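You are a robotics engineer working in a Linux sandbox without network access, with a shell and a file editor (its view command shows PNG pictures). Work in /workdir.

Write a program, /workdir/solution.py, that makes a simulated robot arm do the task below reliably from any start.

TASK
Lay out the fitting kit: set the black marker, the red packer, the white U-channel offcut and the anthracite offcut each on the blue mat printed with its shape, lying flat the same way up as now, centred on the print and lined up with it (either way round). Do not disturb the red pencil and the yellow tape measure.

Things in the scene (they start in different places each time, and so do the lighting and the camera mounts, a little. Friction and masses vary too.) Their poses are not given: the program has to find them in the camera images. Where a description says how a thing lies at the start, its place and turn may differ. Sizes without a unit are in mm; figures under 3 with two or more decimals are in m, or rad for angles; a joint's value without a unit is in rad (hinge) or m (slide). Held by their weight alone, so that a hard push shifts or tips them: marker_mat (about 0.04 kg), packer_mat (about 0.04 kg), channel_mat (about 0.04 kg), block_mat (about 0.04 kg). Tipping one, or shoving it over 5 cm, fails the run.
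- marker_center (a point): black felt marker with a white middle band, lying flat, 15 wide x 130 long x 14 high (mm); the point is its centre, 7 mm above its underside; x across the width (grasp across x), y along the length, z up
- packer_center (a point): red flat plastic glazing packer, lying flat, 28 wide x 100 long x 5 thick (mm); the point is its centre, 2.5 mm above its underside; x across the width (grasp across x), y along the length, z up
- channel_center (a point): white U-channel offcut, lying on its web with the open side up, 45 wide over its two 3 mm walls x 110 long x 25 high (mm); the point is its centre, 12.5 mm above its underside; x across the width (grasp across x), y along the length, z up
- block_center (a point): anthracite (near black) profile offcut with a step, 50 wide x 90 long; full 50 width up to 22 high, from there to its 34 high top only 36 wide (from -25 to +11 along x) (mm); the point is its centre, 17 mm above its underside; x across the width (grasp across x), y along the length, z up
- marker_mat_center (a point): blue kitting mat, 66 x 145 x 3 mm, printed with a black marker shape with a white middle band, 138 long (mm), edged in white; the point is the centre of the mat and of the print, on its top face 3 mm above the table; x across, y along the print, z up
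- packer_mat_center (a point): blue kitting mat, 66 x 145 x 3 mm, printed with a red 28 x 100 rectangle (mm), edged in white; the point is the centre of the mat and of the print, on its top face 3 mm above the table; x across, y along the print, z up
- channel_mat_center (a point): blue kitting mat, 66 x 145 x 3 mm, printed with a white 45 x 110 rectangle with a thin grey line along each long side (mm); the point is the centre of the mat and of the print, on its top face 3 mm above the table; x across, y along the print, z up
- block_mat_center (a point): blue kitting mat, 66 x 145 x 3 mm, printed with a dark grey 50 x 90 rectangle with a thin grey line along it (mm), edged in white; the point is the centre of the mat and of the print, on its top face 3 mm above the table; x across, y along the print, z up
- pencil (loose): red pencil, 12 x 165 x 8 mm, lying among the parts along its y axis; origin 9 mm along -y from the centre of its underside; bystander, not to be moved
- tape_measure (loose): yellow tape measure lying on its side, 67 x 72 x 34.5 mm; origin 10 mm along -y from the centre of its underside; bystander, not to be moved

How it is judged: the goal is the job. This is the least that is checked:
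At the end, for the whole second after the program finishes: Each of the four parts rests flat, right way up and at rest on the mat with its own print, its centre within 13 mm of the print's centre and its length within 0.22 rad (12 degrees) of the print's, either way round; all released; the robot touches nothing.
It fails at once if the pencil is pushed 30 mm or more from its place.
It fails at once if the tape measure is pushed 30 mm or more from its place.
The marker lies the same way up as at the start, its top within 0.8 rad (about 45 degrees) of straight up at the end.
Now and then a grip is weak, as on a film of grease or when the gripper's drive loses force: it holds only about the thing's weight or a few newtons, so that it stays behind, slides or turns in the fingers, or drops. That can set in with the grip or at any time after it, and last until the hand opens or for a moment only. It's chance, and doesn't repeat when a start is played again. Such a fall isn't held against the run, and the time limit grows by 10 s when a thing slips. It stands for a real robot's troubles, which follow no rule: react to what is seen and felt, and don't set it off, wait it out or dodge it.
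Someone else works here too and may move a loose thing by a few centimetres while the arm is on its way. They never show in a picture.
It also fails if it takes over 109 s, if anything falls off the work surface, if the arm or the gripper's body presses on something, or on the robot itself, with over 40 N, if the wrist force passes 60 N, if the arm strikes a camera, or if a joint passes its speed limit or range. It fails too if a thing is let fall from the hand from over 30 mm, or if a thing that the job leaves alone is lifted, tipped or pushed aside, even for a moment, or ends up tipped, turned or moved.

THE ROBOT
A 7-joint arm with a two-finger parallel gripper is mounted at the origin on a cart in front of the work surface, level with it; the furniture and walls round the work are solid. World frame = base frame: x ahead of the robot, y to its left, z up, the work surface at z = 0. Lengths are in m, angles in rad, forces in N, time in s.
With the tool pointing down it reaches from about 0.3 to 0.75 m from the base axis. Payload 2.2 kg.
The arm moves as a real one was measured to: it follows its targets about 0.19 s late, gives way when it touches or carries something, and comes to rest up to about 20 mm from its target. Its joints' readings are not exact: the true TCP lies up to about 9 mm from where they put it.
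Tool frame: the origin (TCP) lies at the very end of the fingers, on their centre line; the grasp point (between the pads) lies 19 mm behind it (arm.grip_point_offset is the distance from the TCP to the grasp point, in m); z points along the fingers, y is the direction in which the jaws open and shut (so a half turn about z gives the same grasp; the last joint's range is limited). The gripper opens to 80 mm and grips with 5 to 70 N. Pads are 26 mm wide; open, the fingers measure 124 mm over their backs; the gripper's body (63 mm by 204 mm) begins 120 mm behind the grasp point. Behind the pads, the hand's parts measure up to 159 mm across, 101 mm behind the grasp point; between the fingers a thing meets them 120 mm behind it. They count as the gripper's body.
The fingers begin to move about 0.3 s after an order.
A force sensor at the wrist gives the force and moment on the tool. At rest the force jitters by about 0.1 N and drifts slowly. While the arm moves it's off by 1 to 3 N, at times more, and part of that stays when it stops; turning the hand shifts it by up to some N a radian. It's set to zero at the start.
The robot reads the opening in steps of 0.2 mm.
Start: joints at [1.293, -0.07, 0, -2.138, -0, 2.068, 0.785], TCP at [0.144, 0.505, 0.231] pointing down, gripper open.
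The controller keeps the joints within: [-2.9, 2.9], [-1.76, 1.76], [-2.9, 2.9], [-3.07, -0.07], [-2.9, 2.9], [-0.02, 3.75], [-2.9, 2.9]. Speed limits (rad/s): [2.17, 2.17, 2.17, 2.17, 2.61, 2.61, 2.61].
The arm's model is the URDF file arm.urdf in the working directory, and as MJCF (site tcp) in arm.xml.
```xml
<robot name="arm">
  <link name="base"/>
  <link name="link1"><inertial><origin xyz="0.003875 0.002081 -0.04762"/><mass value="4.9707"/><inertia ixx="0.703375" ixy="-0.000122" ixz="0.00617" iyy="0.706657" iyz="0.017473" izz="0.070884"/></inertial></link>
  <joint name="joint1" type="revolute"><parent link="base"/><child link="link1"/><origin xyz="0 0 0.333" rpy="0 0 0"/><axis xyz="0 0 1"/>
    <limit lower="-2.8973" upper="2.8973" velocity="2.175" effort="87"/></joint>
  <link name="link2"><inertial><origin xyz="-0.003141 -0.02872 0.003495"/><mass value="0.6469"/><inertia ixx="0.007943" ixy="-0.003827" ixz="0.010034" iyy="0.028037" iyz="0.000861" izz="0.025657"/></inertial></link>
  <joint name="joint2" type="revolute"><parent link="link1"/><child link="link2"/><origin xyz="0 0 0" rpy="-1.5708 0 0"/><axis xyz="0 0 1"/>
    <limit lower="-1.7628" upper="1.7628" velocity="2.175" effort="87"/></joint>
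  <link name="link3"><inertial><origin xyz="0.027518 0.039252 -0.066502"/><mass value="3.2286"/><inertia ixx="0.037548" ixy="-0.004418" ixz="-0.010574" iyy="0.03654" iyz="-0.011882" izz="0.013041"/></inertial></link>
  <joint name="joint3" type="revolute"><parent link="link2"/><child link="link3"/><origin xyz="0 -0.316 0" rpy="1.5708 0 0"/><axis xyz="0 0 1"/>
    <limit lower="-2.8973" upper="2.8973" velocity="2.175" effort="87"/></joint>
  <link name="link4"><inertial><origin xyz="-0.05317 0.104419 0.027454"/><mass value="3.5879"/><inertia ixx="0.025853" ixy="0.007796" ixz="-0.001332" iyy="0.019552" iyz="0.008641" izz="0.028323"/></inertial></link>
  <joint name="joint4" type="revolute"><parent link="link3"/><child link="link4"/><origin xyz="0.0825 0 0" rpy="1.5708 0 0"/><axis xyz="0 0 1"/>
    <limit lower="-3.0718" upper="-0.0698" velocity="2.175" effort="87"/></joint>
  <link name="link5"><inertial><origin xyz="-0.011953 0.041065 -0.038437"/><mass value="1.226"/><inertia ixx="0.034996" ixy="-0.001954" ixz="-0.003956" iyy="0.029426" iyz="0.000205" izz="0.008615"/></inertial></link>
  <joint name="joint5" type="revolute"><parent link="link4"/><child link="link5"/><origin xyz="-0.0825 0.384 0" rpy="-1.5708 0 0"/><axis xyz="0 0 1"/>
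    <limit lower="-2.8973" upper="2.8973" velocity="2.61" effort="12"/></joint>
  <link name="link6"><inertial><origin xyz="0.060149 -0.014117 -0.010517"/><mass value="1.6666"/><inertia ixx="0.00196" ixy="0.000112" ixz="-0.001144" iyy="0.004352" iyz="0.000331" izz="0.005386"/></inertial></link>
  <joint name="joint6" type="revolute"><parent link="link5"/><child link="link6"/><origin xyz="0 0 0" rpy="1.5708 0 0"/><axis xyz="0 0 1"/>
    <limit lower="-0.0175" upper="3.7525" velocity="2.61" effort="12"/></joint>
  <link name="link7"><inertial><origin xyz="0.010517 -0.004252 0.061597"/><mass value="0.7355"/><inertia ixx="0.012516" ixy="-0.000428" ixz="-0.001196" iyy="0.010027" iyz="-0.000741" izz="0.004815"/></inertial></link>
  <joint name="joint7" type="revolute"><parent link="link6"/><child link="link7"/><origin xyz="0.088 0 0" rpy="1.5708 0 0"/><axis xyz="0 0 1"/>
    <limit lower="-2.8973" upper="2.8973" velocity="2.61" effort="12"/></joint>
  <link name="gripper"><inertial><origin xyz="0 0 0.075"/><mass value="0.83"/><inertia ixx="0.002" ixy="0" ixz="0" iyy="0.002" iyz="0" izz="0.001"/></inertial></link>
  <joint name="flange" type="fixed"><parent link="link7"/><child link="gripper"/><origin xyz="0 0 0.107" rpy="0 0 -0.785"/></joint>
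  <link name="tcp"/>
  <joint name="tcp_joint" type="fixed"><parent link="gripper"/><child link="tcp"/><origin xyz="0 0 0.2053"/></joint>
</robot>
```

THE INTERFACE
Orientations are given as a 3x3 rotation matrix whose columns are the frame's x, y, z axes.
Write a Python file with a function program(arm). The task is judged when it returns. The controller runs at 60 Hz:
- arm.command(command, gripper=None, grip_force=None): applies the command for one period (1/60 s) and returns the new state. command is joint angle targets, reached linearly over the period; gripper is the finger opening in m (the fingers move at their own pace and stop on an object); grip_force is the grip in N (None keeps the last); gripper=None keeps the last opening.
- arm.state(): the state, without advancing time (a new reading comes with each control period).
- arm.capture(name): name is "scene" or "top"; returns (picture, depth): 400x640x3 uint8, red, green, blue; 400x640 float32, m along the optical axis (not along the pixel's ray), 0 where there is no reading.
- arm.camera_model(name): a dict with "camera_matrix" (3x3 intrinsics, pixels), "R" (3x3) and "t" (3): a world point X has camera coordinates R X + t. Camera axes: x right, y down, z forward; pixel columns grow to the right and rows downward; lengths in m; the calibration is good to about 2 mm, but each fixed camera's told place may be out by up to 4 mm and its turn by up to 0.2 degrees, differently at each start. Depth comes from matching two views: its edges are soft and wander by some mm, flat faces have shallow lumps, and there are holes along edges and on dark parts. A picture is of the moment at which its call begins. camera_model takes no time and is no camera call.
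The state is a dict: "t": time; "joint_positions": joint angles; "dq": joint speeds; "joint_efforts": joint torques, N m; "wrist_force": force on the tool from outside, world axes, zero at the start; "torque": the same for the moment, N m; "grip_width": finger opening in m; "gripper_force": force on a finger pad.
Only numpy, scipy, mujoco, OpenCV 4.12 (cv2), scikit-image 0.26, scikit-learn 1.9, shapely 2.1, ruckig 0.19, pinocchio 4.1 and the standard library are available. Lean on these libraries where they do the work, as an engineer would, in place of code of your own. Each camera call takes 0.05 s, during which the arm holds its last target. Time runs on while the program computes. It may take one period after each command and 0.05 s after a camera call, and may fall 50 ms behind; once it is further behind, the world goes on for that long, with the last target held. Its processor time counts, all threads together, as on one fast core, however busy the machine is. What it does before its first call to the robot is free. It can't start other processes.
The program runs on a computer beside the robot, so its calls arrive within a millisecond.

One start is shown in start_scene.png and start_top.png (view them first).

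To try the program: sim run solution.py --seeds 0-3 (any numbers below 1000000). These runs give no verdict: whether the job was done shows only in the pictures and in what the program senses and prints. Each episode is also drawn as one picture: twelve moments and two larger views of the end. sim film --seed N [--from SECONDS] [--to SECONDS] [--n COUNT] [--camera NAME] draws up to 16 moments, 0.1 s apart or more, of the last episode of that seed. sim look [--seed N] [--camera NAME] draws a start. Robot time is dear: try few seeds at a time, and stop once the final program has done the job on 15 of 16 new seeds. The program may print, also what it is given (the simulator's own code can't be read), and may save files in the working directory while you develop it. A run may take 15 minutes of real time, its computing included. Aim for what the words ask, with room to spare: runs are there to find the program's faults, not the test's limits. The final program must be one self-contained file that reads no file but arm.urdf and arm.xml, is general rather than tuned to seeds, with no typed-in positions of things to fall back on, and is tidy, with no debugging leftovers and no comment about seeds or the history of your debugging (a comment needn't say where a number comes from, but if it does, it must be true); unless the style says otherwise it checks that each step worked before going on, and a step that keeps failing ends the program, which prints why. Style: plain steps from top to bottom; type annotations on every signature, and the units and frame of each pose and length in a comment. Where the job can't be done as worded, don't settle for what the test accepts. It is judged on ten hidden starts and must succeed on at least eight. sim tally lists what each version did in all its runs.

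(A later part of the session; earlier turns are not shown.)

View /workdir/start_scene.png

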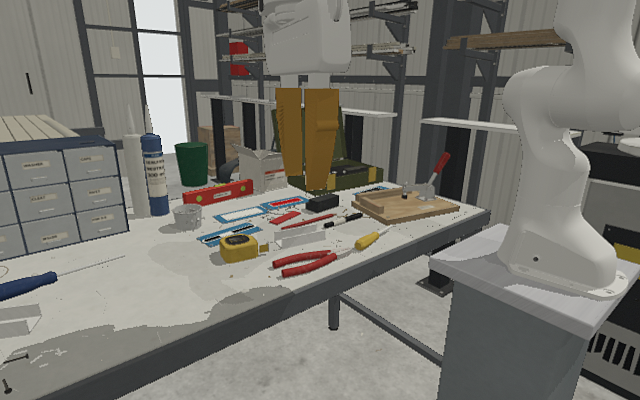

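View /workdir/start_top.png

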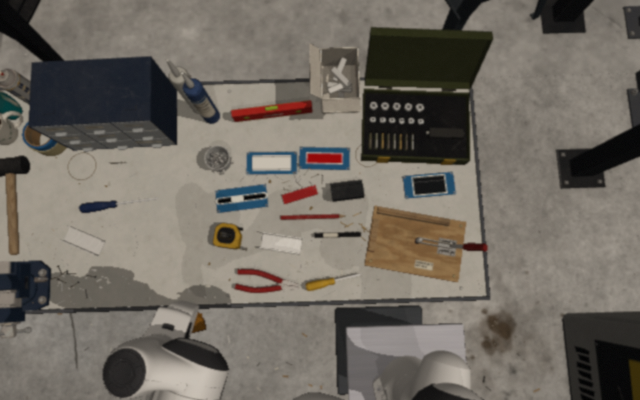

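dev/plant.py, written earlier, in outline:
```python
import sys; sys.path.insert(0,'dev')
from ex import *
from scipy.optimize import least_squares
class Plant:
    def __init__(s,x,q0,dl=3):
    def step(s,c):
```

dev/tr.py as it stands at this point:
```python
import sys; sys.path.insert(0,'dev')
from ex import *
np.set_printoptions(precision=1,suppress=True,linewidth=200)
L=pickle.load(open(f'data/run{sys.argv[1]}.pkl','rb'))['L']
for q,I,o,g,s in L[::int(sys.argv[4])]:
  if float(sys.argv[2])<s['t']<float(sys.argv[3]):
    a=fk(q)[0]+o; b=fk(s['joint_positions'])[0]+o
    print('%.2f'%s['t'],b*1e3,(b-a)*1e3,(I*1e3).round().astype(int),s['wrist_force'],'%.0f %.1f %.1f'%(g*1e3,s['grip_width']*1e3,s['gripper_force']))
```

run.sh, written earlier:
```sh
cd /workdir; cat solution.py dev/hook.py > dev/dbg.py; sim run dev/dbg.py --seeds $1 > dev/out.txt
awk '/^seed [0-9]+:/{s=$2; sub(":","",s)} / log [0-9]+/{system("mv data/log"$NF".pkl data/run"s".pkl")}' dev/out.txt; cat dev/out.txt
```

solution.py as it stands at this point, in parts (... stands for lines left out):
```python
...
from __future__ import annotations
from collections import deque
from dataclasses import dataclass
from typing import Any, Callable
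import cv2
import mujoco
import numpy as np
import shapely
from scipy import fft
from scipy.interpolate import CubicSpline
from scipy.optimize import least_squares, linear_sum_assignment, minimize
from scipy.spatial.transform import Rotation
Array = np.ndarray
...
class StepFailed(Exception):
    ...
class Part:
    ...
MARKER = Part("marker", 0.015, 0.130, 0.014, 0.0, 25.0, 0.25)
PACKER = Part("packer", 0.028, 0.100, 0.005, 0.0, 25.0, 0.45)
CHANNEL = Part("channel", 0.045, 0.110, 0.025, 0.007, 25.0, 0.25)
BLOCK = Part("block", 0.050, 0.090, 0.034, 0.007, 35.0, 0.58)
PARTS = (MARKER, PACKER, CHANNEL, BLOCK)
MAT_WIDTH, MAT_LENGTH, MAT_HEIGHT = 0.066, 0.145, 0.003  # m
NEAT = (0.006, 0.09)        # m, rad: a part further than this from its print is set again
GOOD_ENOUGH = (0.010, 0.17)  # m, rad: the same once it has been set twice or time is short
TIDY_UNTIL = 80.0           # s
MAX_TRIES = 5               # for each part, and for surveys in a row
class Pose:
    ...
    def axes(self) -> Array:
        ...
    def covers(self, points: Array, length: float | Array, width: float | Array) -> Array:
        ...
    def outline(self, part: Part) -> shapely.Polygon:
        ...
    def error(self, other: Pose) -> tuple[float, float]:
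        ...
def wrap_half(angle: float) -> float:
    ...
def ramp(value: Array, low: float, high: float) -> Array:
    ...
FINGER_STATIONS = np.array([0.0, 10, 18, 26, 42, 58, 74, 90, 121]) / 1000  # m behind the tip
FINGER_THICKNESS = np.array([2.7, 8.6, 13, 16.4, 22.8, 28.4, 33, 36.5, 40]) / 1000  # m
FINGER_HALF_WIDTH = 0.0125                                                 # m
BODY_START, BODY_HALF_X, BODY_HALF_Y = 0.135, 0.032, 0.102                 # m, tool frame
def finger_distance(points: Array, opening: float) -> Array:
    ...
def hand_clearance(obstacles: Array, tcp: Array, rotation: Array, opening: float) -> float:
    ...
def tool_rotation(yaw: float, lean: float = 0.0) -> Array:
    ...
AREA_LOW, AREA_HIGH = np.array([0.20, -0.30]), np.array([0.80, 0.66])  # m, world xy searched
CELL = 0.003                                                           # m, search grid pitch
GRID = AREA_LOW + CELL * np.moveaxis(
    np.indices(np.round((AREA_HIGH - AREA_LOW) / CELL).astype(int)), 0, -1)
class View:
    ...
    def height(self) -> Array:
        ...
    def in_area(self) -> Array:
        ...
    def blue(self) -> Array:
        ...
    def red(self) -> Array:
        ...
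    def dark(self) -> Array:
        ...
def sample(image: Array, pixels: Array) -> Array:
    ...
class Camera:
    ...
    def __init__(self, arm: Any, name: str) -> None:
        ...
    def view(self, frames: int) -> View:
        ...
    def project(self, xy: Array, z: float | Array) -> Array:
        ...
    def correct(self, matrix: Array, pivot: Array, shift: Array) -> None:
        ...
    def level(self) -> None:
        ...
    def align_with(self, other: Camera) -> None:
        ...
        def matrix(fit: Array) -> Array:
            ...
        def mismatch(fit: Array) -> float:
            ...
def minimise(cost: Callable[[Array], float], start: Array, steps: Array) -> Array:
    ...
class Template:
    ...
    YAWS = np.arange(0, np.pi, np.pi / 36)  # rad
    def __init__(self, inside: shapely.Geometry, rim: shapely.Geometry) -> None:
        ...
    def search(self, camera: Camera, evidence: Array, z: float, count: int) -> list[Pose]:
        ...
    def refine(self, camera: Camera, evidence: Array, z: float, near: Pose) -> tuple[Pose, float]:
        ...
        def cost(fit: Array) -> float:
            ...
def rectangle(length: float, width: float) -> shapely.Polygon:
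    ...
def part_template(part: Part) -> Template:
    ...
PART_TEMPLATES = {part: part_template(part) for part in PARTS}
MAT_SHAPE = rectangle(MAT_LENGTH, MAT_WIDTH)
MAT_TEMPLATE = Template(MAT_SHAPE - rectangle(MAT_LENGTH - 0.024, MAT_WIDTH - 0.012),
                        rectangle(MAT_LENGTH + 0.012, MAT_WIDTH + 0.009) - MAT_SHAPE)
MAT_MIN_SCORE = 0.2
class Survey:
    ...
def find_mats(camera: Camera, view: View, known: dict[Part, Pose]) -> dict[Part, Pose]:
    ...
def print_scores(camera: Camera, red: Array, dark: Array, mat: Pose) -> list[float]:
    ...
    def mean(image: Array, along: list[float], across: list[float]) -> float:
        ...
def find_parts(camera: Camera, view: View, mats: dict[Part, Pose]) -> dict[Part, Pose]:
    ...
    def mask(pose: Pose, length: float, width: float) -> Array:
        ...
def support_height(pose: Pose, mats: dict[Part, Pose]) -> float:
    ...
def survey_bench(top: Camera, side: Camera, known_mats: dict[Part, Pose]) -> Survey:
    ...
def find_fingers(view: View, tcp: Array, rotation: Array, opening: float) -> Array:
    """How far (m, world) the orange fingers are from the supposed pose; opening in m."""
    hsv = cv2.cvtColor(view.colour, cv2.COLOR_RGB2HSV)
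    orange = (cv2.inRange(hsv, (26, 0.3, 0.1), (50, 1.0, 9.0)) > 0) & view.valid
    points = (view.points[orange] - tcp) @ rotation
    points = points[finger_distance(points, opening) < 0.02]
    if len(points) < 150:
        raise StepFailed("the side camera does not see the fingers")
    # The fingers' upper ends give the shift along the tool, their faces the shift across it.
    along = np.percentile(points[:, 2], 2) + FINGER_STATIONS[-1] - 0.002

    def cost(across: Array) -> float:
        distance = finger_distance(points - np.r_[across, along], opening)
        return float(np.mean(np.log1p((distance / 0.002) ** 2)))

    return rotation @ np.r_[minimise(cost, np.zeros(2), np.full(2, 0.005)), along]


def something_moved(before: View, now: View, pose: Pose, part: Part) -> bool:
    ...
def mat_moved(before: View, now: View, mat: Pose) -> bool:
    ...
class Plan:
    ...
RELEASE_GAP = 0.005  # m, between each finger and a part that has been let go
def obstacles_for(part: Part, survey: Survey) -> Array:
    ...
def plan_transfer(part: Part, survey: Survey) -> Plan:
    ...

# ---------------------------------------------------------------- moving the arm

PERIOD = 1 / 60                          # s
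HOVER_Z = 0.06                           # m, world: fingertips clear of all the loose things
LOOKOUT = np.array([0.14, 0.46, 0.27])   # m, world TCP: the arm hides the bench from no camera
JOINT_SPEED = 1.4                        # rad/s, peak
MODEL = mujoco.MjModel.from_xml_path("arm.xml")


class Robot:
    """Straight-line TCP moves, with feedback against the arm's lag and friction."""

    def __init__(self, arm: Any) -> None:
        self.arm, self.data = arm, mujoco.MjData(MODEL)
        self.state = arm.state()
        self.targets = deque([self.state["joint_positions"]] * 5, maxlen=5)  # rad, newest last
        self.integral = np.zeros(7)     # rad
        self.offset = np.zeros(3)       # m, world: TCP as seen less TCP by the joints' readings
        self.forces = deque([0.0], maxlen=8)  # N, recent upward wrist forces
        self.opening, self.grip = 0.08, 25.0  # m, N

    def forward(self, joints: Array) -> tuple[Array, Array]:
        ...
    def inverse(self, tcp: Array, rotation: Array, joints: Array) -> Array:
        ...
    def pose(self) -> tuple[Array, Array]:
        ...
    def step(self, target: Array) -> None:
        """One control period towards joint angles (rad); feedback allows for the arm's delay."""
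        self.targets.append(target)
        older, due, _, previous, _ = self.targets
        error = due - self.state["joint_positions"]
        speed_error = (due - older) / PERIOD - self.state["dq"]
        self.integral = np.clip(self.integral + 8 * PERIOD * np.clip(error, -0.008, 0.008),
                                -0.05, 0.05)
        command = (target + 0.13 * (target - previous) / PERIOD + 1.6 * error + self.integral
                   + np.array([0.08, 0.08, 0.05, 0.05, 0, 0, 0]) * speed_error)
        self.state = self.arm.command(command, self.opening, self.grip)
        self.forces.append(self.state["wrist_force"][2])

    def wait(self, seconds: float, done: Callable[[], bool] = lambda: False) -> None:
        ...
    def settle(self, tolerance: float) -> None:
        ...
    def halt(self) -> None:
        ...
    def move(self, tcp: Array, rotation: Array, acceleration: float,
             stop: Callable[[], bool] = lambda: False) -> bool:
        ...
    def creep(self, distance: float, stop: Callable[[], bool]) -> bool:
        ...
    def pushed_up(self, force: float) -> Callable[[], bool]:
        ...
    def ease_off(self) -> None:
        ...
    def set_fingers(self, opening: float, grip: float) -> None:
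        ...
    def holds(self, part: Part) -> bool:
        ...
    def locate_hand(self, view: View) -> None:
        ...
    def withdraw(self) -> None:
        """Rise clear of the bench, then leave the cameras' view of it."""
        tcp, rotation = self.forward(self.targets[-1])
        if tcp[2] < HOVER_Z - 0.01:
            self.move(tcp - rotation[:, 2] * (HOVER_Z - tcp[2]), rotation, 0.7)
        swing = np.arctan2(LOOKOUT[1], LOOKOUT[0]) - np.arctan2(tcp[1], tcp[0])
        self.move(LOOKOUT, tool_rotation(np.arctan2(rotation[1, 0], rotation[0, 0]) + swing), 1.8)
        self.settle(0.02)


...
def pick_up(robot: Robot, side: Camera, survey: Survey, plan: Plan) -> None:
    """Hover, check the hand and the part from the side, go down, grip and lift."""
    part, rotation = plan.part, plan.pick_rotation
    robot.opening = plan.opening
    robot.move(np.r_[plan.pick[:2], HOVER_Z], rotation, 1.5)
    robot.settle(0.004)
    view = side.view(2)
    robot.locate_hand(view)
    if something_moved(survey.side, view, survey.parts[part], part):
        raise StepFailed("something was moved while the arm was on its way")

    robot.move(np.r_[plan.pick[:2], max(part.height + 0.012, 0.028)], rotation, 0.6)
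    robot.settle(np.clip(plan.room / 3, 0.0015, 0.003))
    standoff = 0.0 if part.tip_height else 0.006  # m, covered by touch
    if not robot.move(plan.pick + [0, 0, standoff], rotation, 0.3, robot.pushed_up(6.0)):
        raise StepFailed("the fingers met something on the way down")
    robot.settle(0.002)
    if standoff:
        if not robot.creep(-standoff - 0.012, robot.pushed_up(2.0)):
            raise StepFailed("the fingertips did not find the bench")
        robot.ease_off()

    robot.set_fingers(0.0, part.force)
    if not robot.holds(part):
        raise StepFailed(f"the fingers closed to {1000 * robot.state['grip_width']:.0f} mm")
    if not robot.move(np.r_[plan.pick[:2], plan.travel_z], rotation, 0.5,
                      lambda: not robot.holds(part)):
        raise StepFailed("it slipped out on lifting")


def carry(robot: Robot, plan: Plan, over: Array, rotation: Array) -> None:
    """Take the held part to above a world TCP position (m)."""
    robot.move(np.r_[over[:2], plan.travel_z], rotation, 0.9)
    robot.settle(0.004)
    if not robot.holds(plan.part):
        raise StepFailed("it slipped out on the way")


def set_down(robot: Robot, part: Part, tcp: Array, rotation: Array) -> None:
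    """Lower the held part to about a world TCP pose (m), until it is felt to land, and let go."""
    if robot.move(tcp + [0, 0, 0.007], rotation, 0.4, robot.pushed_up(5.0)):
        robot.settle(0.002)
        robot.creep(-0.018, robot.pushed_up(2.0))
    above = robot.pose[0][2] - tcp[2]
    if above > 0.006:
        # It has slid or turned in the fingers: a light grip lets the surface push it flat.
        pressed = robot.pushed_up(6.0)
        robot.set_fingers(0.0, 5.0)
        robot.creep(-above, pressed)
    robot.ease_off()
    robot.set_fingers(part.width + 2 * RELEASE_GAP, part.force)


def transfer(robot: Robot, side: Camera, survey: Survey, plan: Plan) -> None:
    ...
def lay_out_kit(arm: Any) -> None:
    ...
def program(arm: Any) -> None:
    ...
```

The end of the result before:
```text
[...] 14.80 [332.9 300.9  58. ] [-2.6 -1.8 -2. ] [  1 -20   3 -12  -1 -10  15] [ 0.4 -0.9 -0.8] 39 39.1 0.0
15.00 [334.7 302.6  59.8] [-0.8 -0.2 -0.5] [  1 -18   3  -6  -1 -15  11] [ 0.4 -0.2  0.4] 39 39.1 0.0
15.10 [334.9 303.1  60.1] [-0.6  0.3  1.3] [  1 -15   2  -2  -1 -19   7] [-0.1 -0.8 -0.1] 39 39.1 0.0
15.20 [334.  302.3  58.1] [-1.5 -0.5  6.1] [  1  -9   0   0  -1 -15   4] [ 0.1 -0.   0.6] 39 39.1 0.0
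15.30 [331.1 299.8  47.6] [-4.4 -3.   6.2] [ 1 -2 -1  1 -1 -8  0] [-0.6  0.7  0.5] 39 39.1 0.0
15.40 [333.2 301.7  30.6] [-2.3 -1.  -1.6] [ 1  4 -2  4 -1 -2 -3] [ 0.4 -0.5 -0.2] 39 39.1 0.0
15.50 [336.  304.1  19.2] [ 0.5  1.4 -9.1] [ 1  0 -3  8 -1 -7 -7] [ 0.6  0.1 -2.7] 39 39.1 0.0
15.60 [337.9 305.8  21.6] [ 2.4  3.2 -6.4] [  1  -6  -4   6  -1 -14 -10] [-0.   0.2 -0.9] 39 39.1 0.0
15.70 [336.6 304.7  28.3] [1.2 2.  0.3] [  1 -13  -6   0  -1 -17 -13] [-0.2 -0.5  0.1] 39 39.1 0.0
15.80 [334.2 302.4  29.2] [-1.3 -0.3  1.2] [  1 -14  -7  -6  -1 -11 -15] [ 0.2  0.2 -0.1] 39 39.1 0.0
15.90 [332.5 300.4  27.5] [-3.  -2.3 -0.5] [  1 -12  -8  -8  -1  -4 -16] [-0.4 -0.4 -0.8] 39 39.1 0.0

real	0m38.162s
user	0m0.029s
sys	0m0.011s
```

```bash
cd /workdir; cat > dev/fit2.py <<'E'
import sys; sys.path.insert(0,'dev')
from plant import *
from multiprocessing import Pool
np.set_printoptions(precision=2,suppress=True,linewidth=200)
L=pickle.load(open('data/ex1.pkl','rb'))['L'][264:1130]
segs=[(np.array([l[0]+l[1] for l in L]),np.array([l[2]['joint_positions'] for l in L]),np.array([l[2]['t'] for l in L]),0)]
L=pickle.load(open('data/run1.pkl','rb'))['L']
due=np.array([l[0] for l in L]); I=np.array([l[1] for l in L]); q=np.array([l[4]['joint_positions'] for l in L]); dq=np.array([l[4]['dq'] for l in L]); t=np.array([l[4]['t'] for l in L])
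k=np.arange(1,len(L)-3)
c=due[k+3]+.13*60*(due[k+3]-due[k+2])+1.6*(due[k]-q[k-1])+I[k]+np.array([.08,.08,.05,.05,0,0,0])*((due[k]-due[k-1])*60-dq[k-1])
for a,b,skip in((.8,4.1,0),(4.7,10.4,30)):
    m=(t[k]>a)&(t[k]<b); segs.append((c[m],q[k][m],t[k][m],skip))
x0=np.array([50,50,35,25,33,27,15,7,10,5,5.5,3.8,3,2,1.2,1.2,1,1,.6,.7,.3,240,3,30,.7,.6])
def fit(dl):
    def f(u):
        R=[u*6]
        for c,q,t,skip in segs:
            P=Plant(x0*np.exp(u),q[0],dl); o=[]
            for i in range(len(c)):
                for _ in range(round((t[i]-t[i-1])*60)-1 if i else 0): P.step(c[i-1])
                o.append(P.step(c[i])[0])
            R.append(((np.array(o)-q)[skip:]*1e3).ravel())
        return np.concatenate(R)
    r=least_squares(f,np.zeros(26)+.05,jac=lambda u:(lambda f0:np.array([(f(u+.02*e)-f0)/.02 for e in np.eye(26)]).T)(f(u)),max_nfev=18)
    print(dl,r.fun.std(),x0*np.exp(r.x)); return x0*np.exp(r.x),dl
pickle.dump(Pool(4).map(fit,[1,2,3,4]),open('data/plants.pkl','wb'))
E
OMP_NUM_THREADS=1 OPENBLAS_NUM_THREADS=1 python3 dev/fit2.py
cat > dev/tune.py <<'E'
import sys; sys.path.insert(0,'dev')
from plant import *
from scipy.optimize import differential_evolution
np.set_printoptions(precision=1,suppress=True,linewidth=200)
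plants=pickle.load(open('data/plants.pkl','rb'))[1:]
q=np.array([1.293,-.07,0,-2.138,0,2.068,.785]); q0=q.copy(); ref=[];marks=[];W=[];Js=[]
seq=[]
for (x,y),(u,v) in(((.35,.3),(.55,-.05)),((.5,.15),(.62,.3))):
  seq+=[([x,y,.06],1.3,1.7,.1),([x,y,.06],1.3,.3,.5),([x+.003,y,.028],1.3,.9,.3),([x+.003,y,.028],1.3,.3,1),([x+.003,y,.006],1.3,.9,1),([x+.003,y,.006],1.3,.8,1),([x,y,.06],1.3,.9,.2),([u,v,.06],1.6,1.6,.1),([u,v,.06],1.6,.3,.5),([u,v,.01],1.6,1.2,.6),([u,v,.01],1.6,.8,1),([u,v,.06],1.6,.8,.3),([.14,.46,.27],2,1.8,.03),([.14,.46,.27],2,.5,.03)]
for p,y,T,w_ in seq:
    a,b,_=fk(q); w=Ro.from_matrix(down(y)@b.T).as_rotvec()
    for u in np.linspace(0,1,int(T*60)):
        s=u**3*(10-15*u+6*u*u); q=ik(a+(np.array(p)-a)*s,Ro.from_rotvec(w*s).as_matrix()@b,q); ref.append(q); W.append(w_); Js.append(fk(q)[2][:3])
    marks.append(len(ref)-1)
F=np.array([.012,.02,.015,.02,.015,.028,.02]);W=np.array(W);Js=np.array(Js)
def run(g,pl):
    kp,ki,kd,tv,ta,ff,cl,fk_=g
    P=Plant(pl[0],q0,pl[1]); q,dq=q0,0*q0; I=0*q0; E=[]; H=[q0]*5; f=0*q0
    for r in ref:
        H=H[1:]+[r]; e=H[1]-q; v=(H[4]-H[3])*60; vd=(H[1]-H[0])*60; a=(H[4]-2*H[3]+H[2])*3600
        f=np.clip(f+(H[4]-H[3])*fk_,-F,F)
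        I=np.clip(I+ki/60*np.clip(e,-cl,cl),-.05,.05)
        q,dq=P.step(r+tv*v+ta*a*np.array([1,1,1,.6,.3,.3,.3])+kp*e+kd*np.array([1,1,.6,.6,0,0,0])*(vd-dq)+I+ff*f); E.append(e)
    return np.einsum('nij,nj->ni',Js,np.array(E))*1e3
def cost(g): return np.mean([np.sqrt(np.mean((W[:,None]*run(g,p))**2)) for p in plants[:2]])
r=differential_evolution(cost,[(0,2.5),(2,12),(0,.2),(.1,.22),(0,.04),(0,1.2),(.002,.01),(2,40)],popsize=6,maxiter=22,workers=4,updating='deferred',polish=False,seed=0)
for g in (r.x,[1.6,8,.08,.13,0,0,.008,5]):
  print(np.round(g,4).tolist(),cost(g))
  for p in plants: n=np.linalg.norm(run(g,p),axis=1); print(n[marks],n.max())
E
time OMP_NUM_THREADS=1 OPENBLAS_NUM_THREADS=1 python3 dev/tune.py
```

```text
3 3.9399165705614125 [ 46.31  35.93  45.06  45.83  96.14  15.81   4.55   6.87   7.46   4.15   8.98  12.04   1.18   0.51   0.79   1.22   0.7    0.82   1.56   0.61   0.16 247.99   4.6   28.68   0.8    0.79]
2 4.7165995602431465 [ 42.59  34.34  44.41  34.37  86.69  10.74   2.91   6.91   7.15  11.18   7.31  12.26   0.89   0.36   0.78   1.2    0.63   0.54   1.45   0.43   0.09 209.12   2.47  27.75   0.49   0.65]
1 5.494139402322696 [ 47.54  31.23  39.52  24.71  53.93   7.63   2.12   7.43   6.21 252.94   5.73   8.36   0.65   0.3    0.89   1.12   0.25   0.36   0.99   0.31   0.06 162.91   1.54  26.88   0.34   0.49]
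4 3.2467740177809787 [ 44.71  36.88  48.49  60.25 121.81  22.72  11.98   6.09   7.88   2.42  10.96  13.29   1.42   1.19   0.75   1.3    0.78   1.13   1.91   0.92   0.42 302.25  13.15  29.54   1.99   0.97]
[2.3651, 4.5521, 0.1206, 0.1567, 0.0207, 0.264, 0.0088, 11.3255] 0.21925097298468302
[1.5 1.  0.4 0.2 0.6 0.3 1.6 0.9 0.2 0.3 0.1 0.4 3.7 1.4 0.7 0.8 0.2 0.1 0.1 0.1 1.5 0.5 1.1 0.3 0.3 0.6 2.1 1. ] 5.938976946005617
[2.1 0.9 1.2 0.3 0.7 0.2 1.3 0.9 0.3 0.1 0.3 2.  4.6 1.9 1.  0.6 0.4 0.3 0.3 0.2 1.8 0.9 1.1 0.  0.3 1.7 2.4 1.4] 6.218282701647865
[  2.1   2.    2.1   1.    2.9   1.5   1.7   2.8   1.2   0.4   0.7   3.4   3.7   8.7  15.1  17.6  24.9  31.3  66.5  99.6 203.   27.2 183.8 414.  335.9 279.  882.9 880.9] 1993.7637923506243
[1.6, 8.0, 0.08, 0.13, 0.0, 0.0, 0.008, 5.0] 0.769110948190491
[1.3 1.  3.4 2.3 1.8 0.5 3.2 1.7 3.7 1.4 0.1 5.9 2.2 2.5 1.4 2.1 1.3 1.7 3.2 1.2 5.1 1.9 2.  0.8 0.6 6.2 1.4 2.5] 15.842199258252359
[1.4 1.8 2.8 2.  2.6 0.6 3.6 1.8 3.8 1.1 0.4 5.  1.9 1.7 1.2 3.  1.2 1.6 3.5 0.9 4.6 2.2 2.2 0.8 0.1 6.2 2.1 1.5] 16.78078237378716
[1.  2.2 2.1 1.9 1.  0.4 2.1 2.6 2.8 1.2 0.1 4.8 3.3 2.  2.5 3.1 1.4 0.8 3.4 1.1 3.3 2.6 2.  0.4 0.2 6.5 2.9 0.8] 16.211199322777766

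real	1m10.432s
user	4m33.592s
sys	0m0.278s
```

```bash
cd /workdir; export OMP_NUM_THREADS=1 OPENBLAS_NUM_THREADS=1; sed -i 's/\[1,2,3,4\]/[3,4,5,6]/' dev/fit2.py; python3 dev/fit2.py; sed -i "s/'rb'))\[1:\]/'rb'))/; s/plants\[:2\]/plants/; s/maxiter=22/maxiter=30/" dev/tune.py; python3 dev/tune.py 2>&1 | grep -v -e WARN -e '^$'; rm -f MUJOCO_LOG.TXT
```

```text
3 3.9399165705614125 [ 46.31  35.93  45.06  45.83  96.14  15.81   4.55   6.87   7.46   4.15   8.98  12.04   1.18   0.51   0.79   1.22   0.7    0.82   1.56   0.61   0.16 247.99   4.6   28.68   0.8    0.79]
5 2.9768994656024073 [ 53.23  39.09  51.55  80.29 134.24  33.43  20.09   6.39   8.7    2.43  13.21  12.34   1.82   1.73   0.83   1.34   0.91   1.59   2.13   1.32   0.67 357.41  21.42  29.32   2.9    1.21]
4 3.2467740177809787 [ 44.71  36.88  48.49  60.25 121.81  22.72  11.98   6.09   7.88   2.42  10.96  13.29   1.42   1.19   0.75   1.3    0.78   1.13   1.91   0.92   0.42 302.25  13.15  29.54   1.99   0.97]
6 3.1670938222386362 [ 67.81  44.24  54.92 113.36 143.6   49.01  39.98   6.91  10.37   4.84  16.5   10.65   2.24   2.9    0.98   1.41   1.05   2.3    2.46   1.84   1.15 420.64  26.84  27.81   3.38   1.56]
[1.0331, 3.5544, 0.1114, 0.1475, 0.0188, 0.3083, 0.0093, 5.1748] 0.39764566388861017
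[1.8 1.9 0.4 0.4 0.7 0.5 2.5 2.5 0.9 0.3 1.  1.7 6.7 2.6 2.3 0.7 0.3 0.3 0.3 0.3 2.9 1.4 2.2 0.7 0.8 2.7 3.3 3. ] 8.932459939259983
[1.9 1.9 0.2 0.7 0.8 0.4 2.9 2.9 0.9 0.3 0.9 1.7 6.8 2.5 3.4 1.  0.5 0.4 0.7 0.6 3.2 1.  2.3 0.4 0.7 2.5 3.8 3.6] 10.817916982038943
[1.7 2.1 1.  1.2 0.8 0.6 2.8 3.2 1.2 0.7 1.  2.6 8.1 2.7 4.7 2.5 1.  0.8 1.1 0.8 3.1 0.8 2.3 0.2 0.7 2.4 4.4 4.1] 13.72281468953008
[ 2.2  3.3  1.6  1.4  0.6  1.   1.6  2.4  1.2  0.5  1.   1.3 10.2  4.  10.6  4.3  1.4  1.2  0.4  1.   1.5  1.1  1.9  0.7  0.8  0.6  5.7  4.4] 18.687741384302065
[1.6, 8.0, 0.08, 0.13, 0.0, 0.0, 0.008, 5.0] 112.22730234458854
[1.4 1.8 2.8 2.  2.6 0.6 3.6 1.8 3.8 1.1 0.4 5.  1.9 1.7 1.2 3.  1.2 1.6 3.5 0.9 4.6 2.2 2.2 0.8 0.1 6.2 2.1 1.5] 16.78078237378716
[1.  2.2 2.1 1.9 1.  0.4 2.1 2.6 2.8 1.2 0.1 4.8 3.3 2.  2.5 3.1 1.4 0.8 3.4 1.1 3.3 2.6 2.  0.4 0.2 6.5 2.9 0.8] 16.211199322777766
[4.9 2.4 3.5 1.6 1.8 0.5 1.9 2.2 2.1 1.7 1.7 6.1 4.8 2.3 5.9 3.7 1.4 0.9 2.3 1.1 3.  4.6 2.4 1.  0.9 5.4 4.1 2.1] 16.7135027958258
[   9.8    8.    37.6   84.3  113.7  555.3 3125.2  792.5 1739.3  171.4 2464.2 2315.8  975.8  522.4 1683.9 1934.5  605.2 1080.5 1661.9  504.4  358.1  331.4 2000.5  843.5  690.6 1768.1  869.6 1204.4] 4742.915738139465
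```

```bash
cd /workdir; python3 - <<'E'
s=open('solution.py').read()
a=s.index("        older, due, _, previous"); b=s.index("        self.state = self.arm.command")
s=s[:a]+'''        older, due, earlier, previous, _ = self.targets
        speed = (target - previous) / PERIOD
        acceleration = (target - 2 * previous + earlier) / PERIOD ** 2
        error = due - self.state["joint_positions"]
        speed_error = (due - older) / PERIOD - self.state["dq"]
        self.friction = np.clip(self.friction + 5 * (target - previous), -FRICTION, FRICTION)
        self.integral = np.clip(
            self.integral + INTEGRAL_GAIN * PERIOD * np.clip(error, -0.009, 0.009), -0.05, 0.05)
        command = (target + SPEED_LEAD * speed + ACCELERATION_LEAD * acceleration + self.friction
                   + ERROR_GAIN * error + DAMPING * speed_error + self.integral)
'''+s[b:]
s=s.replace('''MODEL = mujoco''','''SPEED_LEAD = 0.148                       # s
ERROR_GAIN, INTEGRAL_GAIN = 1.1, 3.8     # 1, 1/s
ACCELERATION_LEAD = np.array([19, 19, 19, 11, 6, 6, 6]) / 1000  # s2
DAMPING = np.array([0.1, 0.1, 0.06, 0.06, 0, 0, 0])             # s
FRICTION = np.array([4, 6, 4, 6, 4, 8, 6]) / 1000               # rad, in the direction of travel
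MODEL = mujoco''')
s=s.replace("        self.integral = np.zeros(7)     # rad\n","        self.integral, self.friction = np.zeros(7), np.zeros(7)  # rad\n")
s=s.replace("rotation, 0.7)","rotation, 0.45)").replace("swing), 1.8)","swing), 1.1)").replace("rotation, 1.5)","rotation, 0.9 )").replace("rotation, 0.6)","rotation, 0.25)").replace("rotation, 0.3, robot","rotation, 0.16, robot").replace("rotation, 0.5,\n","rotation, 0.4,\n").replace("rotation, 0.9)","rotation, 0.7)").replace("0.9 )","0.9)").replace("rotation, 0.4, robot","rotation, 0.2, robot")
s=s.replace("FINGER_STATIONS[-1] - 0.002","FINGER_STATIONS[-1] - 0.001")
open('solution.py','w').write(s)
E
bash dev/run.sh 1; python3 dev/tr.py 1 2 14 6
```

```text
seed 1: ran (89.71 s, 1.18 s of it while the program computed)
  peaks (forces smoothed over 0.04 s; joint_speed as a share of its limit): {'wrist_N': 6.92, 'joint_speed': 0.62}
  printed:
      0.8 survey [319.3 235.3   0.6] [-29.5 225.2 -16.1] [-331.5  -24.6    4.9] [ 99.6 126.5   5.3]
      0.8 marker room 12.0 [335.8 302.6   0. ] [547.8 -32.7   3. ] lean 0
      2.6  offset [-5.2  5.6 -1.5]
      4.9  touch True [335.5 302.6   1.2]
      5.8  fingers 11.5 F 25.0 [338.  304.7   2.3] [-0.2  0.4  1.9]
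      9.0  offset [-4.5  6.7 -3.4]
     10.9  touch True [548.5 -32.4   4.4]
     11.7  fingers 25.0 F 0.0 [549.5 -32.5   5.5] [ 0.3 -0.1 -0.1]
     15.6 survey [ 0.1 -1.8 -0.4] [-29.6 225.4 -16.1] [-331.8  -25.     4.4] [ 99.5 126.1   5.2]
     15.6 channel room 12.0 [531.6 134.    7. ] [528.9 466.8  10. ] lean 0
     17.8  offset [-4.5  7.6 -4.2]
     20.5  fingers 42.9 F 25.0 [531.2 133.8   6.8] [-0.  -0.   0.3]
     23.4  offset [-7.4  7.5 -3.8]
     25.2  touch True [530.4 467.5  11.9]
     26.0  fingers 55.0 F 0.0 [531.5 468.4  14.2] [0.2 0.  0.3]
     29.6 survey [ 0.  -2.  -0.1] [-29.6 225.4 -16.1] [ 1.6 -5.  -1.2] [ 99.6 126.3   5.3]
     29.6 block room 10.5 [506.8 291.4   7. ] [620.2 177.2  10. ] lean 0
     31.6  offset [-5.3  6.5 -2.7]
     34.8  fingers 48.1 F 34.9 [506.9 291.4   7. ] [-0.2 -0.3  0.7]
     37.1  offset [-5.2  7.9 -4.8]
     38.9  touch True [619.4 177.4   8.4]
     39.7  fingers 60.0 F 0.0 [621.5 177.9  10.8] [-0.1  0.2  0.2]
     43.6 survey [ 0.2 -1.9 -0.4] [-29.6 225.3 -16. ] [ 2.  -5.1 -0.8] [ 1.6  0.6 -0.7]
     43.6 packer room 6.0 [408.5 280.4   0. ] [627.  342.7   3. ] lean 0
     45.5  offset [-5.4  5.7 -2.4]
     47.9  touch True [408.4 280.6   0.7]
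     48.8  fingers 27.6 F 1.4 [409.5 281.4   1. ] [ 0.4 -0.   0.4]
    49.1 s, packer: it slipped out on lifting; looking again
     50.1  fingers 40.0 F 0.0 [412.4 283.3   6.3] [ 0.2 -0.   0. ]
     53.0 survey [ 0.3 -1.9  0.1] [-27.8 217.8 -17. ] [ 2.2 -4.9 -0.4] [ 1.6  0.5 -0.6]
     53.0 packer room 3.0 [415.7 283.3   0. ] [627.  342.7   3. ] lean 0
     55.0  offset [-5.5  5.9 -1.9]
     57.3  touch True [415.5 283.1   0.8]
     58.0  fingers 21.7 F 25.0 [418.2 284.9   2.5] [0.4 0.6 1.4]
    58.0 s, packer: the fingers closed to 22 mm; looking again
     58.7  fingers 33.9 F 1.2 [416.  283.5   1. ] [0.8 1.8 2.7]
     61.7 survey [ 0.1 -2.  -0.4] [-28.8 215.8 -17.6] [ 2.3 -4.7 -1.3] [ 1.6  0.8 -0.3]
     61.7 packer room 3.5 [415.2 266.8   0. ] [629.4 326.9   3. ] lean 0
     63.6  offset [-5.9  5.7 -2.1]
     66.0  touch True [414.9 266.9   0.7]
     66.7  fingers 21.5 F 25.0 [418.2 268.9   2.4] [0.2 0.2 1.3]
    66.7 s, packer: the fingers closed to 22 mm; looking again
     67.5  fingers 36.9 F 1.4 [415.3 267.7   0.7] [-0.1  1.2  3.1]
     70.5 survey [ 0.1 -2.  -0.2] [-29.8 213.1 -16.8] [ 2.2 -4.7 -1. ] [ 1.7  0.5 -0.7]
     70.5 packer room 2.8 [418.3 266.1   0. ] [629.4 326.9   3. ] lean 0
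     72.4  offset [-5.6  5.9 -2. ]
     74.7  touch True [418.2 265.9   0.9]
     75.5  fingers 21.2 F 25.0 [421.  267.6   2.7] [0.4 0.2 1. ]
    75.5 s, packer: the fingers closed to 21 mm; looking again
     76.2  fingers 33.9 F 0.9 [418.6 266.1   1.1] [0.7 1.4 1.8]
     79.3 survey [ 0.1 -2.  -0.5] [-30.  210.6 -15.7] [ 2.3 -4.9 -1.6] [ 1.5  0.5 -0.3]
     79.3 packer room -0.0 [422.1 274.3   0. ] [628.2 334.8   3. ] lean 0
     81.2  offset [-5.4  6.4 -1.7]
     83.5  touch True [421.7 273.8   1.2]
     84.3  fingers 21.4 F 25.0 [424.8 275.7   3. ] [0.4 0.2 1.2]
    84.3 s, packer: the fingers closed to 21 mm; looking again
     85.1  fingers 33.9 F 1.0 [422.4 274.2   1.4] [1.  1.7 2.2]
     88.1 survey [-0.  -2.  -0.5] [-30.  208.2 -15.7] [ 2.2 -4.7 -1.3] [ 1.6  0.5 -0.7]
    Stopped: the packer is not on its print after 5 tries
     88.1 log 1963143
seed 1 drawn, picture: /workdir/pics/film_18_1.png
1 run
2.04 [325.4 313.1  68.9] [ 0.  -0.5 -0.3] [ -1 -17   7 -10  -2   8  -2] [ 0.4 -0.2 -0.1] 39 39.1 0.0
2.14 [331.8 306.5  63.2] [-0.8  0.6  0.4] [ -4 -16   8 -10  -2   9   0] [ 0.8  0.8 -0.8] 39 39.1 0.0
2.24 [334.  304.5  61. ] [-1.5  1.6  0.7] [ -7 -15   9  -9  -2   9   0] [ 1.1  0.1 -0.4] 39 39.1 0.0
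2.34 [334.2 304.1  60.9] [-1.7  1.5  0.9] [-10 -14  10  -9  -2  10  -1] [-0.1  0.9  0.3] 39 39.1 0.0
2.44 [334.6 302.   60.1] [-1.2 -0.6  0.1] [-13 -13  12  -9  -2  11  -2] [-0.3  0.   0.1] 39 39.1 0.0
2.64 [329.6 306.8  58.1] [-1.1 -1.4 -0.4] [-13 -12  12  -8  -2  12  -3] [0.3 0.5 0.2] 39 39.1 0.0
2.74 [329.1 307.5  58.1] [-1.6 -0.6 -0.3] [-13 -11  12  -7  -2  12  -4] [-0.4  0.4  0.1] 39 39.1 0.0
2.84 [329.3 306.7  57. ] [-1.7 -1.2  0.2] [-13 -10  12  -6  -2  14  -5] [0.1 0.3 0.7] 39 39.1 0.0
2.94 [330.1 305.3  52.8] [-1.5 -1.9 -0.2] [-13  -8  11  -5  -2  16  -6] [-0.6 -0.2  0.9] 39 39.1 0.0
3.04 [331.9 304.9  46.1] [-0.7 -1.1 -1. ] [-12  -6  10  -3  -2  18  -8] [-0.1 -0.6 -0.3] 39 39.1 0.0
3.14 [333.9 304.9  39.1] [ 0.2  0.  -1.3] [-11  -5  10  -2  -2  16  -8] [0.2 0.3 0.1] 39 39.1 0.0
3.24 [334.8 303.7  33.1] [ 0.  -0.1 -1.3] [-11  -5   9  -1  -2  14  -9] [ 0.2  0.6 -1.1] 39 39.1 0.0
3.34 [335.1 302.7  29.3] [-0.4 -0.3 -0.9] [-10  -5   9   0  -2  13  -9] [-0.3  0.1 -0.8] 39 39.1 0.0
3.44 [335.4 302.7  28. ] [-0.4  0.1 -0.3] [-10  -5   8   1  -2  12  -9] [0.1 0.3 0.1] 39 39.1 0.0
3.54 [335.4 302.7  28. ] [-0.4  0.2 -0. ] [-10  -5   8   1  -2  11 -10] [-0.   0.3 -0.1] 39 39.1 0.0
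3.64 [335.4 302.6  27.8] [-0.4  0.1 -0.2] [-10  -5   7   2  -2  10 -10] [ 0.5  0.4 -0.2] 39 39.1 0.0
3.74 [335.3 302.4  27.6] [-0.5 -0.1 -0.3] [ -9  -4   7   3  -2   9 -10] [0.4 0.5 0.2] 39 39.1 0.0
3.84 [334.7 301.9  26.4] [-1.1 -0.6 -0.2] [ -9  -4   6   4  -2   9 -11] [0.1 0.5 0.1] 39 39.1 0.0
3.94 [334.1 301.3  23.4] [-1.7 -1.2 -0.4] [ -8  -3   5   4  -2  11 -11] [-0.5 -0.2 -0.7] 39 39.1 0.0
4.04 [335.  302.1  19.1] [-0.8 -0.4 -0.6] [ -8  -2   5   5  -2  13 -11] [-0.   0.8  0. ] 39 39.1 0.0
4.14 [336.  303.   14.3] [ 0.1  0.5 -0.8] [ -8  -1   4   5  -2  13 -12] [0.5 0.6 0.4] 39 39.1 0.0
4.24 [335.8 302.8  10. ] [-0.1  0.3 -0.8] [ -7  -1   4   6  -2  11 -12] [ 0.2  0.  -0.4] 39 39.1 0.0
4.34 [335.4 302.5   7.3] [-0.4 -0.  -0.4] [ -7  -1   3   7  -2  10 -12] [ 0.   0.  -0.1] 39 39.1 0.0
4.44 [335.6 302.7   6.5] [-0.2  0.2  0.2] [ -6  -1   3   8  -2   9 -12] [-0.1 -0.  -0.1] 39 39.1 0.0
4.54 [336.  303.1   6.7] [0.2 0.5 0.7] [ -6   0   2   8  -2   8 -12] [0.2 0.1 0.2] 39 39.1 0.0
4.64 [336.  303.    6.5] [0.1 0.5 0.5] [ -6   1   2   9  -2   7 -13] [ 0.2 -0.1  0.1] 39 39.1 0.0
4.74 [335.5 302.6   5.6] [-0.4  0.   0.6] [ -5   2   1  10  -2   6 -13] [2.1 1.4 1.7] 39 39.1 0.0
4.84 [334.8 302.    2.4] [-1.1 -0.6 -0.5] [ -5   3   0  10  -2   7 -13] [ 0.1  0.  -0.2] 39 39.1 0.0
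4.94 [335.6 302.7   1.1] [ 0.1  0.1 -0.1] [ -5   3   0  11  -2   7 -13] [-3.  -2.6  6.9] 39 39.1 3.6
5.04 [336.7 303.6   2.2] [0.5 0.5 0.5] [ -5   2   0  10  -2   7 -13] [-0.   0.6  0.9] 0 39.1 0.0
5.14 [339.7 306.3   4.8] [3.6 3.1 3.1] [ -5   3   0   9  -2   7 -13] [1.3 0.8 1. ] 0 39.1 0.0
5.24 [339.3 305.9   4.1] [3.2 2.8 2.4] [ -5   4   0   7  -2   7 -13] [ 0.2  0.7 -0.2] 0 39.1 0.0
5.34 [338.7 305.4   3.1] [2.6 2.3 1.3] [ -5   4   0   4  -2   7 -13] [-0.1  0.  -0.1] 0 38.6 0.0
5.44 [338.6 305.3   2.7] [2.4 2.1 1. ] [ -5   3   0   2  -2   7 -13] [0.2 0.1 0.2] 0 31.3 0.0
5.54 [338.5 305.2   2.7] [2.4 2.  1. ] [ -5   2   0   0  -2   7 -13] [0.5 0.3 0.5] 0 21.7 0.0
5.64 [338.  304.8   2.3] [1.8 1.6 0.6] [ -5   1   0  -2  -2   7 -13] [0.2 0.3 1.3] 0 11.8 16.2
5.74 [338.  304.7   2.3] [1.8 1.6 0.6] [ -5   1   0  -4  -2   7 -13] [-0.1  0.3  1.9] 0 11.5 25.0
5.84 [338.  304.7   2.3] [1.8 1.6 0.6] [ -5   0   0  -6  -2   7 -13] [0.2 0.  1.8] 0 11.5 25.0
5.94 [338.  304.8   2.3] [ 1.9  1.6 -0.3] [ -5  -2   0  -8  -2   6 -13] [0.1 0.4 0.9] 0 11.5 25.0
6.04 [338.7 305.4   3.6] [ 2.6  2.3 -2.9] [ -5  -5   0 -10  -2   3 -13] [ 0.  -0.5 -0.7] 0 11.5 25.0
6.14 [339.8 306.3  10. ] [ 3.7  3.3 -4.4] [ -5  -8   0 -12  -2   0 -13] [ 0.8  1.  -0.9] 0 11.5 25.0
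6.24 [337.2 304.   21.6] [ 1.2  1.1 -3.9] [ -5 -11   0 -15  -2  -3 -13] [-0.1  1.2  0.2] 0 11.5 25.0
6.34 [334.5 301.7  36. ] [-1.4 -1.2 -2.8] [ -5 -15   0 -17  -2  -5 -13] [-1.2 -0.1 -1.2] 0 11.5 25.0
6.44 [335.5 302.5  50.8] [-0.4 -0.2 -1.4] [ -5 -18   0 -18  -2  -5 -13] [0.9 0.6 0.2] 0 11.5 25.0
6.54 [336.  302.9  63.2] [ 0.2  0.2 -0.7] [ -5 -21   0 -18  -2  -8 -13] [0.2 1.  0.5] 0 11.5 25.0
6.64 [333.9 301.   71.2] [-1.9 -1.6 -1.1] [ -5 -22   0 -17  -2 -11 -13] [-0.3 -0.3  0.5] 0 11.5 25.0
6.74 [333.1 300.3  75.3] [-2.7 -2.3 -1.6] [ -5 -22   0 -14  -2 -12 -13] [-0.1 -0.6  0.6] 0 11.5 25.0
6.84 [333.7 300.8  76.5] [-2.1 -1.7 -1.7] [ -5 -21   0 -11  -2 -14 -13] [ 0.   0.4 -0.6] 0 11.5 25.0
6.94 [334.5 301.3  77.1] [-1.4 -1.  -1. ] [ -5 -20   0  -8  -2 -15 -13] [-0.2  0.7 -0.2] 0 11.5 25.0
7.04 [337.1 300.2  78.1] [-0.1 -0.  -0.1] [ -6 -19   0  -6  -2 -17 -14] [-0.1  1.6 -0.1] 0 11.5 25.0
7.14 [342.9 292.6  78. ] [ 1.6 -1.3 -0.2] [ -6 -19   0  -5  -2 -18 -17] [-0.7  2.3  0.2] 0 11.5 25.0
7.24 [352.1 278.8  77.1] [ 3.5 -3.3 -1. ] [ -5 -20   0  -6  -2 -19 -18] [-0.7  0.1 -1.3] 0 11.5 25.0
7.34 [364.2 259.9  76.8] [ 4.3 -4.5 -1.4] [ -4 -23   0  -8  -2 -19 -18] [-1.9  0.6 -0.2] 0 11.5 25.0
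7.44 [379.2 235.5  77.2] [ 4.6 -5.6 -0.9] [ -2 -26   0  -9  -2 -20 -18] [-0.3  1.9  1.4] 0 11.5 25.0
7.54 [395.9 205.2  77.4] [ 3.3 -7.6 -0.7] [ -1 -27   1 -10  -2 -20 -18] [-1.6  0.5  0.5] 0 11.5 25.0
7.64 [412.9 171.3  78.1] [ 0.1 -9.5 -0.1] [  0 -25   2  -8  -2 -21 -16] [-2.2 -0.1  0.2] 0 11.5 25.0
7.74 [432.  137.4  79.2] [-2.5 -9.1  1. ] [  1 -22   3  -4  -2 -23 -13] [-1.4 -1.6  2.8] 0 11.5 25.0
7.84 [453.5 104.7  80.1] [-2.9 -7.   1.9] [  0 -18   4  -1  -2 -25 -11] [-1.6  1.9  1.4] 0 11.5 25.0
7.94 [475.8  72.8  80.5] [-1.9 -5.2  2.3] [ -1 -15   5   3  -2 -26  -9] [ 1.3 -0.6  2.1] 0 11.5 25.0
8.04 [496.2  42.8  80.5] [-1.1 -4.4  2.3] [ -3 -11   6   6  -2 -27  -7] [-0.8  0.3 -1.5] 0 11.5 25.0
8.14 [513.3  16.9  80.5] [-1.  -3.5  2.3] [ -5  -8   7  10  -2 -28  -5] [ 0.7 -0.7  0.6] 0 11.5 25.0
8.24 [526.9  -3.5  80.4] [-1.  -2.4  2.2] [ -6  -4   9  13  -2 -28  -3] [ 0.  -0.  -0.9] 0 11.5 25.0
8.34 [537.3 -18.3  80.1] [-0.5 -1.5  2. ] [ -8  -1  10  16  -2 -28  -2] [ 0.4 -1.5 -0.5] 0 11.5 25.0
8.44 [544.2 -27.5  79.6] [ 0.2 -0.8  1.5] [-10   2  11  18  -2 -28  -1] [ 0.4 -0.6 -0.5] 0 11.5 25.0
8.54 [547.4 -31.5  78.9] [ 0.4 -0.   0.7] [-11   3  12  19  -2 -28  -1] [ 0.3 -0.  -0.5] 0 11.5 25.0
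8.64 [547.7 -31.9  78. ] [-0.1  0.8 -0.2] [-12   3  13  19  -3 -28  -1] [-0.3  0.2 -0.2] 0 11.5 25.0
8.74 [547.3 -31.9  77.3] [-0.5  0.8 -0.8] [-13   3  14  19  -3 -27  -2] [ 0.1  0.3 -0.3] 0 11.5 25.0
8.84 [547.  -33.1  77. ] [-0.8 -0.4 -1.2] [-14   2  14  18  -3 -27  -3] [ 0.2 -0.3  0. ] 0 11.5 25.0
9.04 [547.9 -31.8  75.2] [-0.6 -0.2 -1.1] [-14   1  14  18  -3 -26  -3] [ 0.2  0.  -0.4] 0 11.5 25.0
9.14 [547.8 -31.5  75.1] [-0.6  0.1 -0.7] [-13   0  14  18  -3 -25  -4] [0.2 0.2 0.3] 0 11.5 25.0
9.24 [547.2 -31.7  73.7] [-1.3 -0.  -0.2] [-13   0  13  17  -4 -23  -4] [0.5 0.3 0.6] 0 11.5 25.0
9.34 [545.2 -31.6  69.5] [-3.1  0.1 -0.5] [-12   0  13  16  -4 -20  -5] [-0.1 -0.3  0.5] 0 11.5 25.0
9.44 [544.1 -31.5  62.6] [-4.2  0.3 -1.7] [-12   0  13  14  -4 -17  -6] [-0.5  0.3  0.7] 0 11.5 25.0
9.54 [546.8 -31.7  54.7] [-1.5  0.2 -2.2] [-11  -1  12  11  -4 -13  -6] [0.3 0.6 0.3] 0 11.5 25.0
9.64 [547.7 -31.9  46. ] [-0.4  0.1 -2.4] [-11  -3  12   8  -4 -10  -6] [ 0.  -0.3 -0.2] 0 11.5 25.0
9.74 [546.3 -31.9  36.9] [-1.8  0.3 -2.5] [-11  -5  12   5  -5  -6  -6] [ 0.5 -0.1  0.5] 0 11.5 25.0
9.84 [546.  -32.   28.4] [-1.9  0.4 -2.4] [-10  -6  11   4  -5  -3  -6] [ 0.2 -0.3  0.5] 0 11.5 25.0
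9.94 [547.2 -32.1  21.3] [-0.7  0.3 -1.8] [-10  -7  11   2  -5   0  -6] [ 0.1  0.1 -0.8] 0 11.5 25.0
10.04 [547.7 -32.2  15.9] [-0.2  0.3 -1.2] [-10  -8  11   1  -6   2  -6] [ 1.  -0.1  0. ] 0 11.5 25.0
10.14 [547.4 -32.3  12.2] [-0.4  0.3 -0.8] [-10  -9  10  -1  -6   4  -6] [ 0.6 -0.4  0.1] 0 11.5 25.0
10.24 [547.6 -32.3  10.4] [-0.2  0.3 -0.4] [ -9 -10  10  -2  -6   7  -6] [ 0.3  0.1 -0.1] 0 11.5 25.0
10.34 [547.9 -32.3  10.1] [0.2 0.3 0. ] [ -9 -11  10  -4  -7   9  -6] [ 0.4  0.  -0.1] 0 11.5 25.0
10.44 [547.8 -32.3  10. ] [-0.   0.3 -0. ] [ -9 -11   9  -5  -7  11  -6] [0.3 0.1 0.5] 0 11.5 25.0
10.54 [547.2 -32.3   9.6] [-0.6  0.4 -0.4] [ -9 -12   9  -6  -7  13  -6] [ 0.   0.1 -0.3] 0 11.5 25.0
10.64 [546.3 -32.2   7.4] [-1.5  0.4 -0.6] [ -9 -12   9  -7  -8  15  -6] [ 0.2 -0.3 -0.3] 0 11.5 25.0
10.74 [547.4 -32.3   5. ] [-0.4  0.3 -0.9] [ -8 -12   8  -6  -8  16  -6] [ 0.3  0.2 -0.5] 0 11.5 25.0
10.84 [548.5 -32.4   4.5] [0.7 0.2 0.6] [ -8 -12   8  -6  -8  14  -6] [0.2 0.3 0.7] 0 11.5 25.0
10.94 [548.5 -32.4   4.3] [-0.  0. -0.] [ -8 -11   8  -5  -8  14  -6] [-0.3  0.5  4.4] 0 11.5 25.0
11.04 [549.9 -32.5   5.8] [ 1.1 -0.1  1.2] [ -8 -11   8  -5  -8  14  -6] [-0.5 -0.3  0.4] 25 11.5 25.0
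11.14 [550.7 -32.6   7.1] [ 1.9 -0.2  2.4] [ -8 -10   8  -6  -8  14  -6] [-0.1  0.2 -0.6] 25 11.5 25.0
11.24 [550.2 -32.6   6.5] [ 1.4 -0.1  1.9] [-8 -9  8 -6 -8 14 -6] [-0.   0.2 -0.5] 25 11.5 25.0
11.34 [550.2 -32.6   6.5] [ 1.4 -0.1  1.8] [-8 -8  8 -7 -8 14 -6] [-0.2 -0.  -0.4] 25 13.6 0.3
11.44 [550.2 -32.6   6.4] [ 1.4 -0.1  1.8] [-8 -7  8 -7 -8 14 -6] [ 0.1 -0.2  0. ] 25 22.0 0.0
11.54 [550.  -32.6   6.3] [ 1.2 -0.1  1.7] [-8 -6  8 -7 -8 14 -6] [-0.1 -0.1  0.1] 25 24.6 0.0
11.64 [549.7 -32.5   5.9] [ 0.9 -0.1  1.3] [-8 -5  8 -7 -8 14 -6] [ 0.1 -0.2 -0. ] 25 25.0 0.0
11.74 [549.5 -32.5   5.5] [ 0.7 -0.1  0.9] [-8 -4  8 -7 -8 13 -6] [ 0.3 -0.1 -0.1] 25 25.0 0.0
11.84 [549.4 -32.5   5.3] [ 0.6 -0.1  0.6] [-8 -4  8 -8 -8 13 -6] [ 0.  -0.2  0. ] 25 25.0 0.0
11.94 [549.5 -32.5   5.6] [ 0.7 -0.1 -1.4] [-8 -4  8 -8 -8 12 -6] [ 0.1 -0.2 -0.5] 25 25.0 0.0
12.04 [551.9 -32.7   9.7] [ 3.1 -0.2 -3.5] [-8 -7  8 -8 -8  9 -6] [ 0.7  0.3 -1.4] 25 25.0 0.0
12.14 [553.7 -32.8  20.5] [ 5.  -0.4 -2.9] [ -8 -11   8  -9  -8   6  -6] [ 1.  1. -1.] 25 25.0 0.0
12.24 [549.5 -32.6  34.1] [ 0.8 -0.1 -1.2] [ -8 -14   8  -9  -8   2  -6] [-0.1  0.5  0.9] 25 25.0 0.0
12.34 [547.7 -32.5  47.1] [-0.9  0.   0.4] [ -8 -16   8  -8  -8   1  -6] [ 0.7 -0.5  0.1] 25 25.0 0.0
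12.44 [550.1 -32.6  56.5] [ 1.6 -0.2  1.4] [ -8 -16   8  -7  -8  -1  -6] [ 0.6 -0.4  1.3] 25 25.0 0.0
12.54 [550.2 -32.6  59.9] [ 1.6 -0.2  0.6] [ -8 -15   8  -6  -8  -5  -6] [-0.   0.2  1. ] 25 25.0 0.0
12.64 [548.7 -32.6  59.6] [ 0.2 -0.1 -0.4] [ -8 -14   8  -4  -7  -8  -6] [-0.2  0.3  0.3] 25 25.0 0.0
12.74 [549.3 -32.5  60.1] [ 1.2 -0.5 -0.1] [ -8 -14   8  -2  -7 -11  -6] [-0.  -0.6  0.5] 25 25.0 0.0
12.84 [548.8 -29.6  61.3] [ 3.2 -0.6 -0.2] [ -7 -15   7  -3  -7 -14  -6] [ 1.  -0.8  0.2] 25 25.0 0.0
12.94 [545.2 -19.4  64.2] [ 5.7  2.1 -0.5] [ -5 -18   6  -6  -7 -15  -4] [ 2.5 -0.1  0.4] 25 25.0 0.0
13.04 [535.4  -3.3  69.8] [ 6.7  5.1 -0.4] [ -4 -22   4 -10  -7 -15  -3] [ 0.5 -0.2  1. ] 25 25.0 0.0
13.14 [518.   17.1  78.2] [ 5.3  6.4 -0.2] [ -4 -25   2 -13  -6 -15  -5] [1.3 1.9 1.2] 25 25.0 0.0
13.24 [494.4  43.6  88.9] [ 2.8  7.5 -0.3] [ -4 -29   0 -16  -6 -14  -6] [ 3.  -0.  -0.2] 25 25.0 0.0
13.34 [467.2  76.9 102.3] [ 1.3  9.8 -0.2] [ -4 -32  -1 -20  -6 -12  -6] [ 3.1 -1.7 -1.9] 25 25.0 0.0
13.44 [435.4 114.7 117.9] [-0.7 11.7  0.1] [ -5 -35  -3 -23  -5 -11  -8] [-1.7 -2.8 -1.1] 25 25.0 0.0
13.54 [398.7 154.3 134.7] [-4.5 11.4 -0. ] [ -7 -39  -6 -27  -5 -10 -11] [-0.7 -0.1  0.4] 25 25.0 0.0
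13.64 [359.8 193.9 152.1] [-8.3  8.9 -0.6] [ -8 -42  -8 -30  -4  -7 -11] [ 1.1  0.5 -1.7] 25 25.0 0.0
13.74 [322.2 233.5 169.8] [-10.1   5.3  -1.3] [ -8 -45 -11 -31  -4  -5  -8] [ 1.8 -0.9  1.4] 25 25.0 0.0
13.84 [287.7 273.9 187.6] [-9.2  3.  -1.7] [ -6 -45 -13 -27  -4  -6  -6] [ 1.2  0.3 -2.5] 25 25.0 0.0
13.94 [255.8 312.8 206.6] [-7.4  1.2 -0. ] [ -3 -42 -16 -24  -3  -9  -7] [-0.9  2.   0.2] 25 25.0 0.0
```

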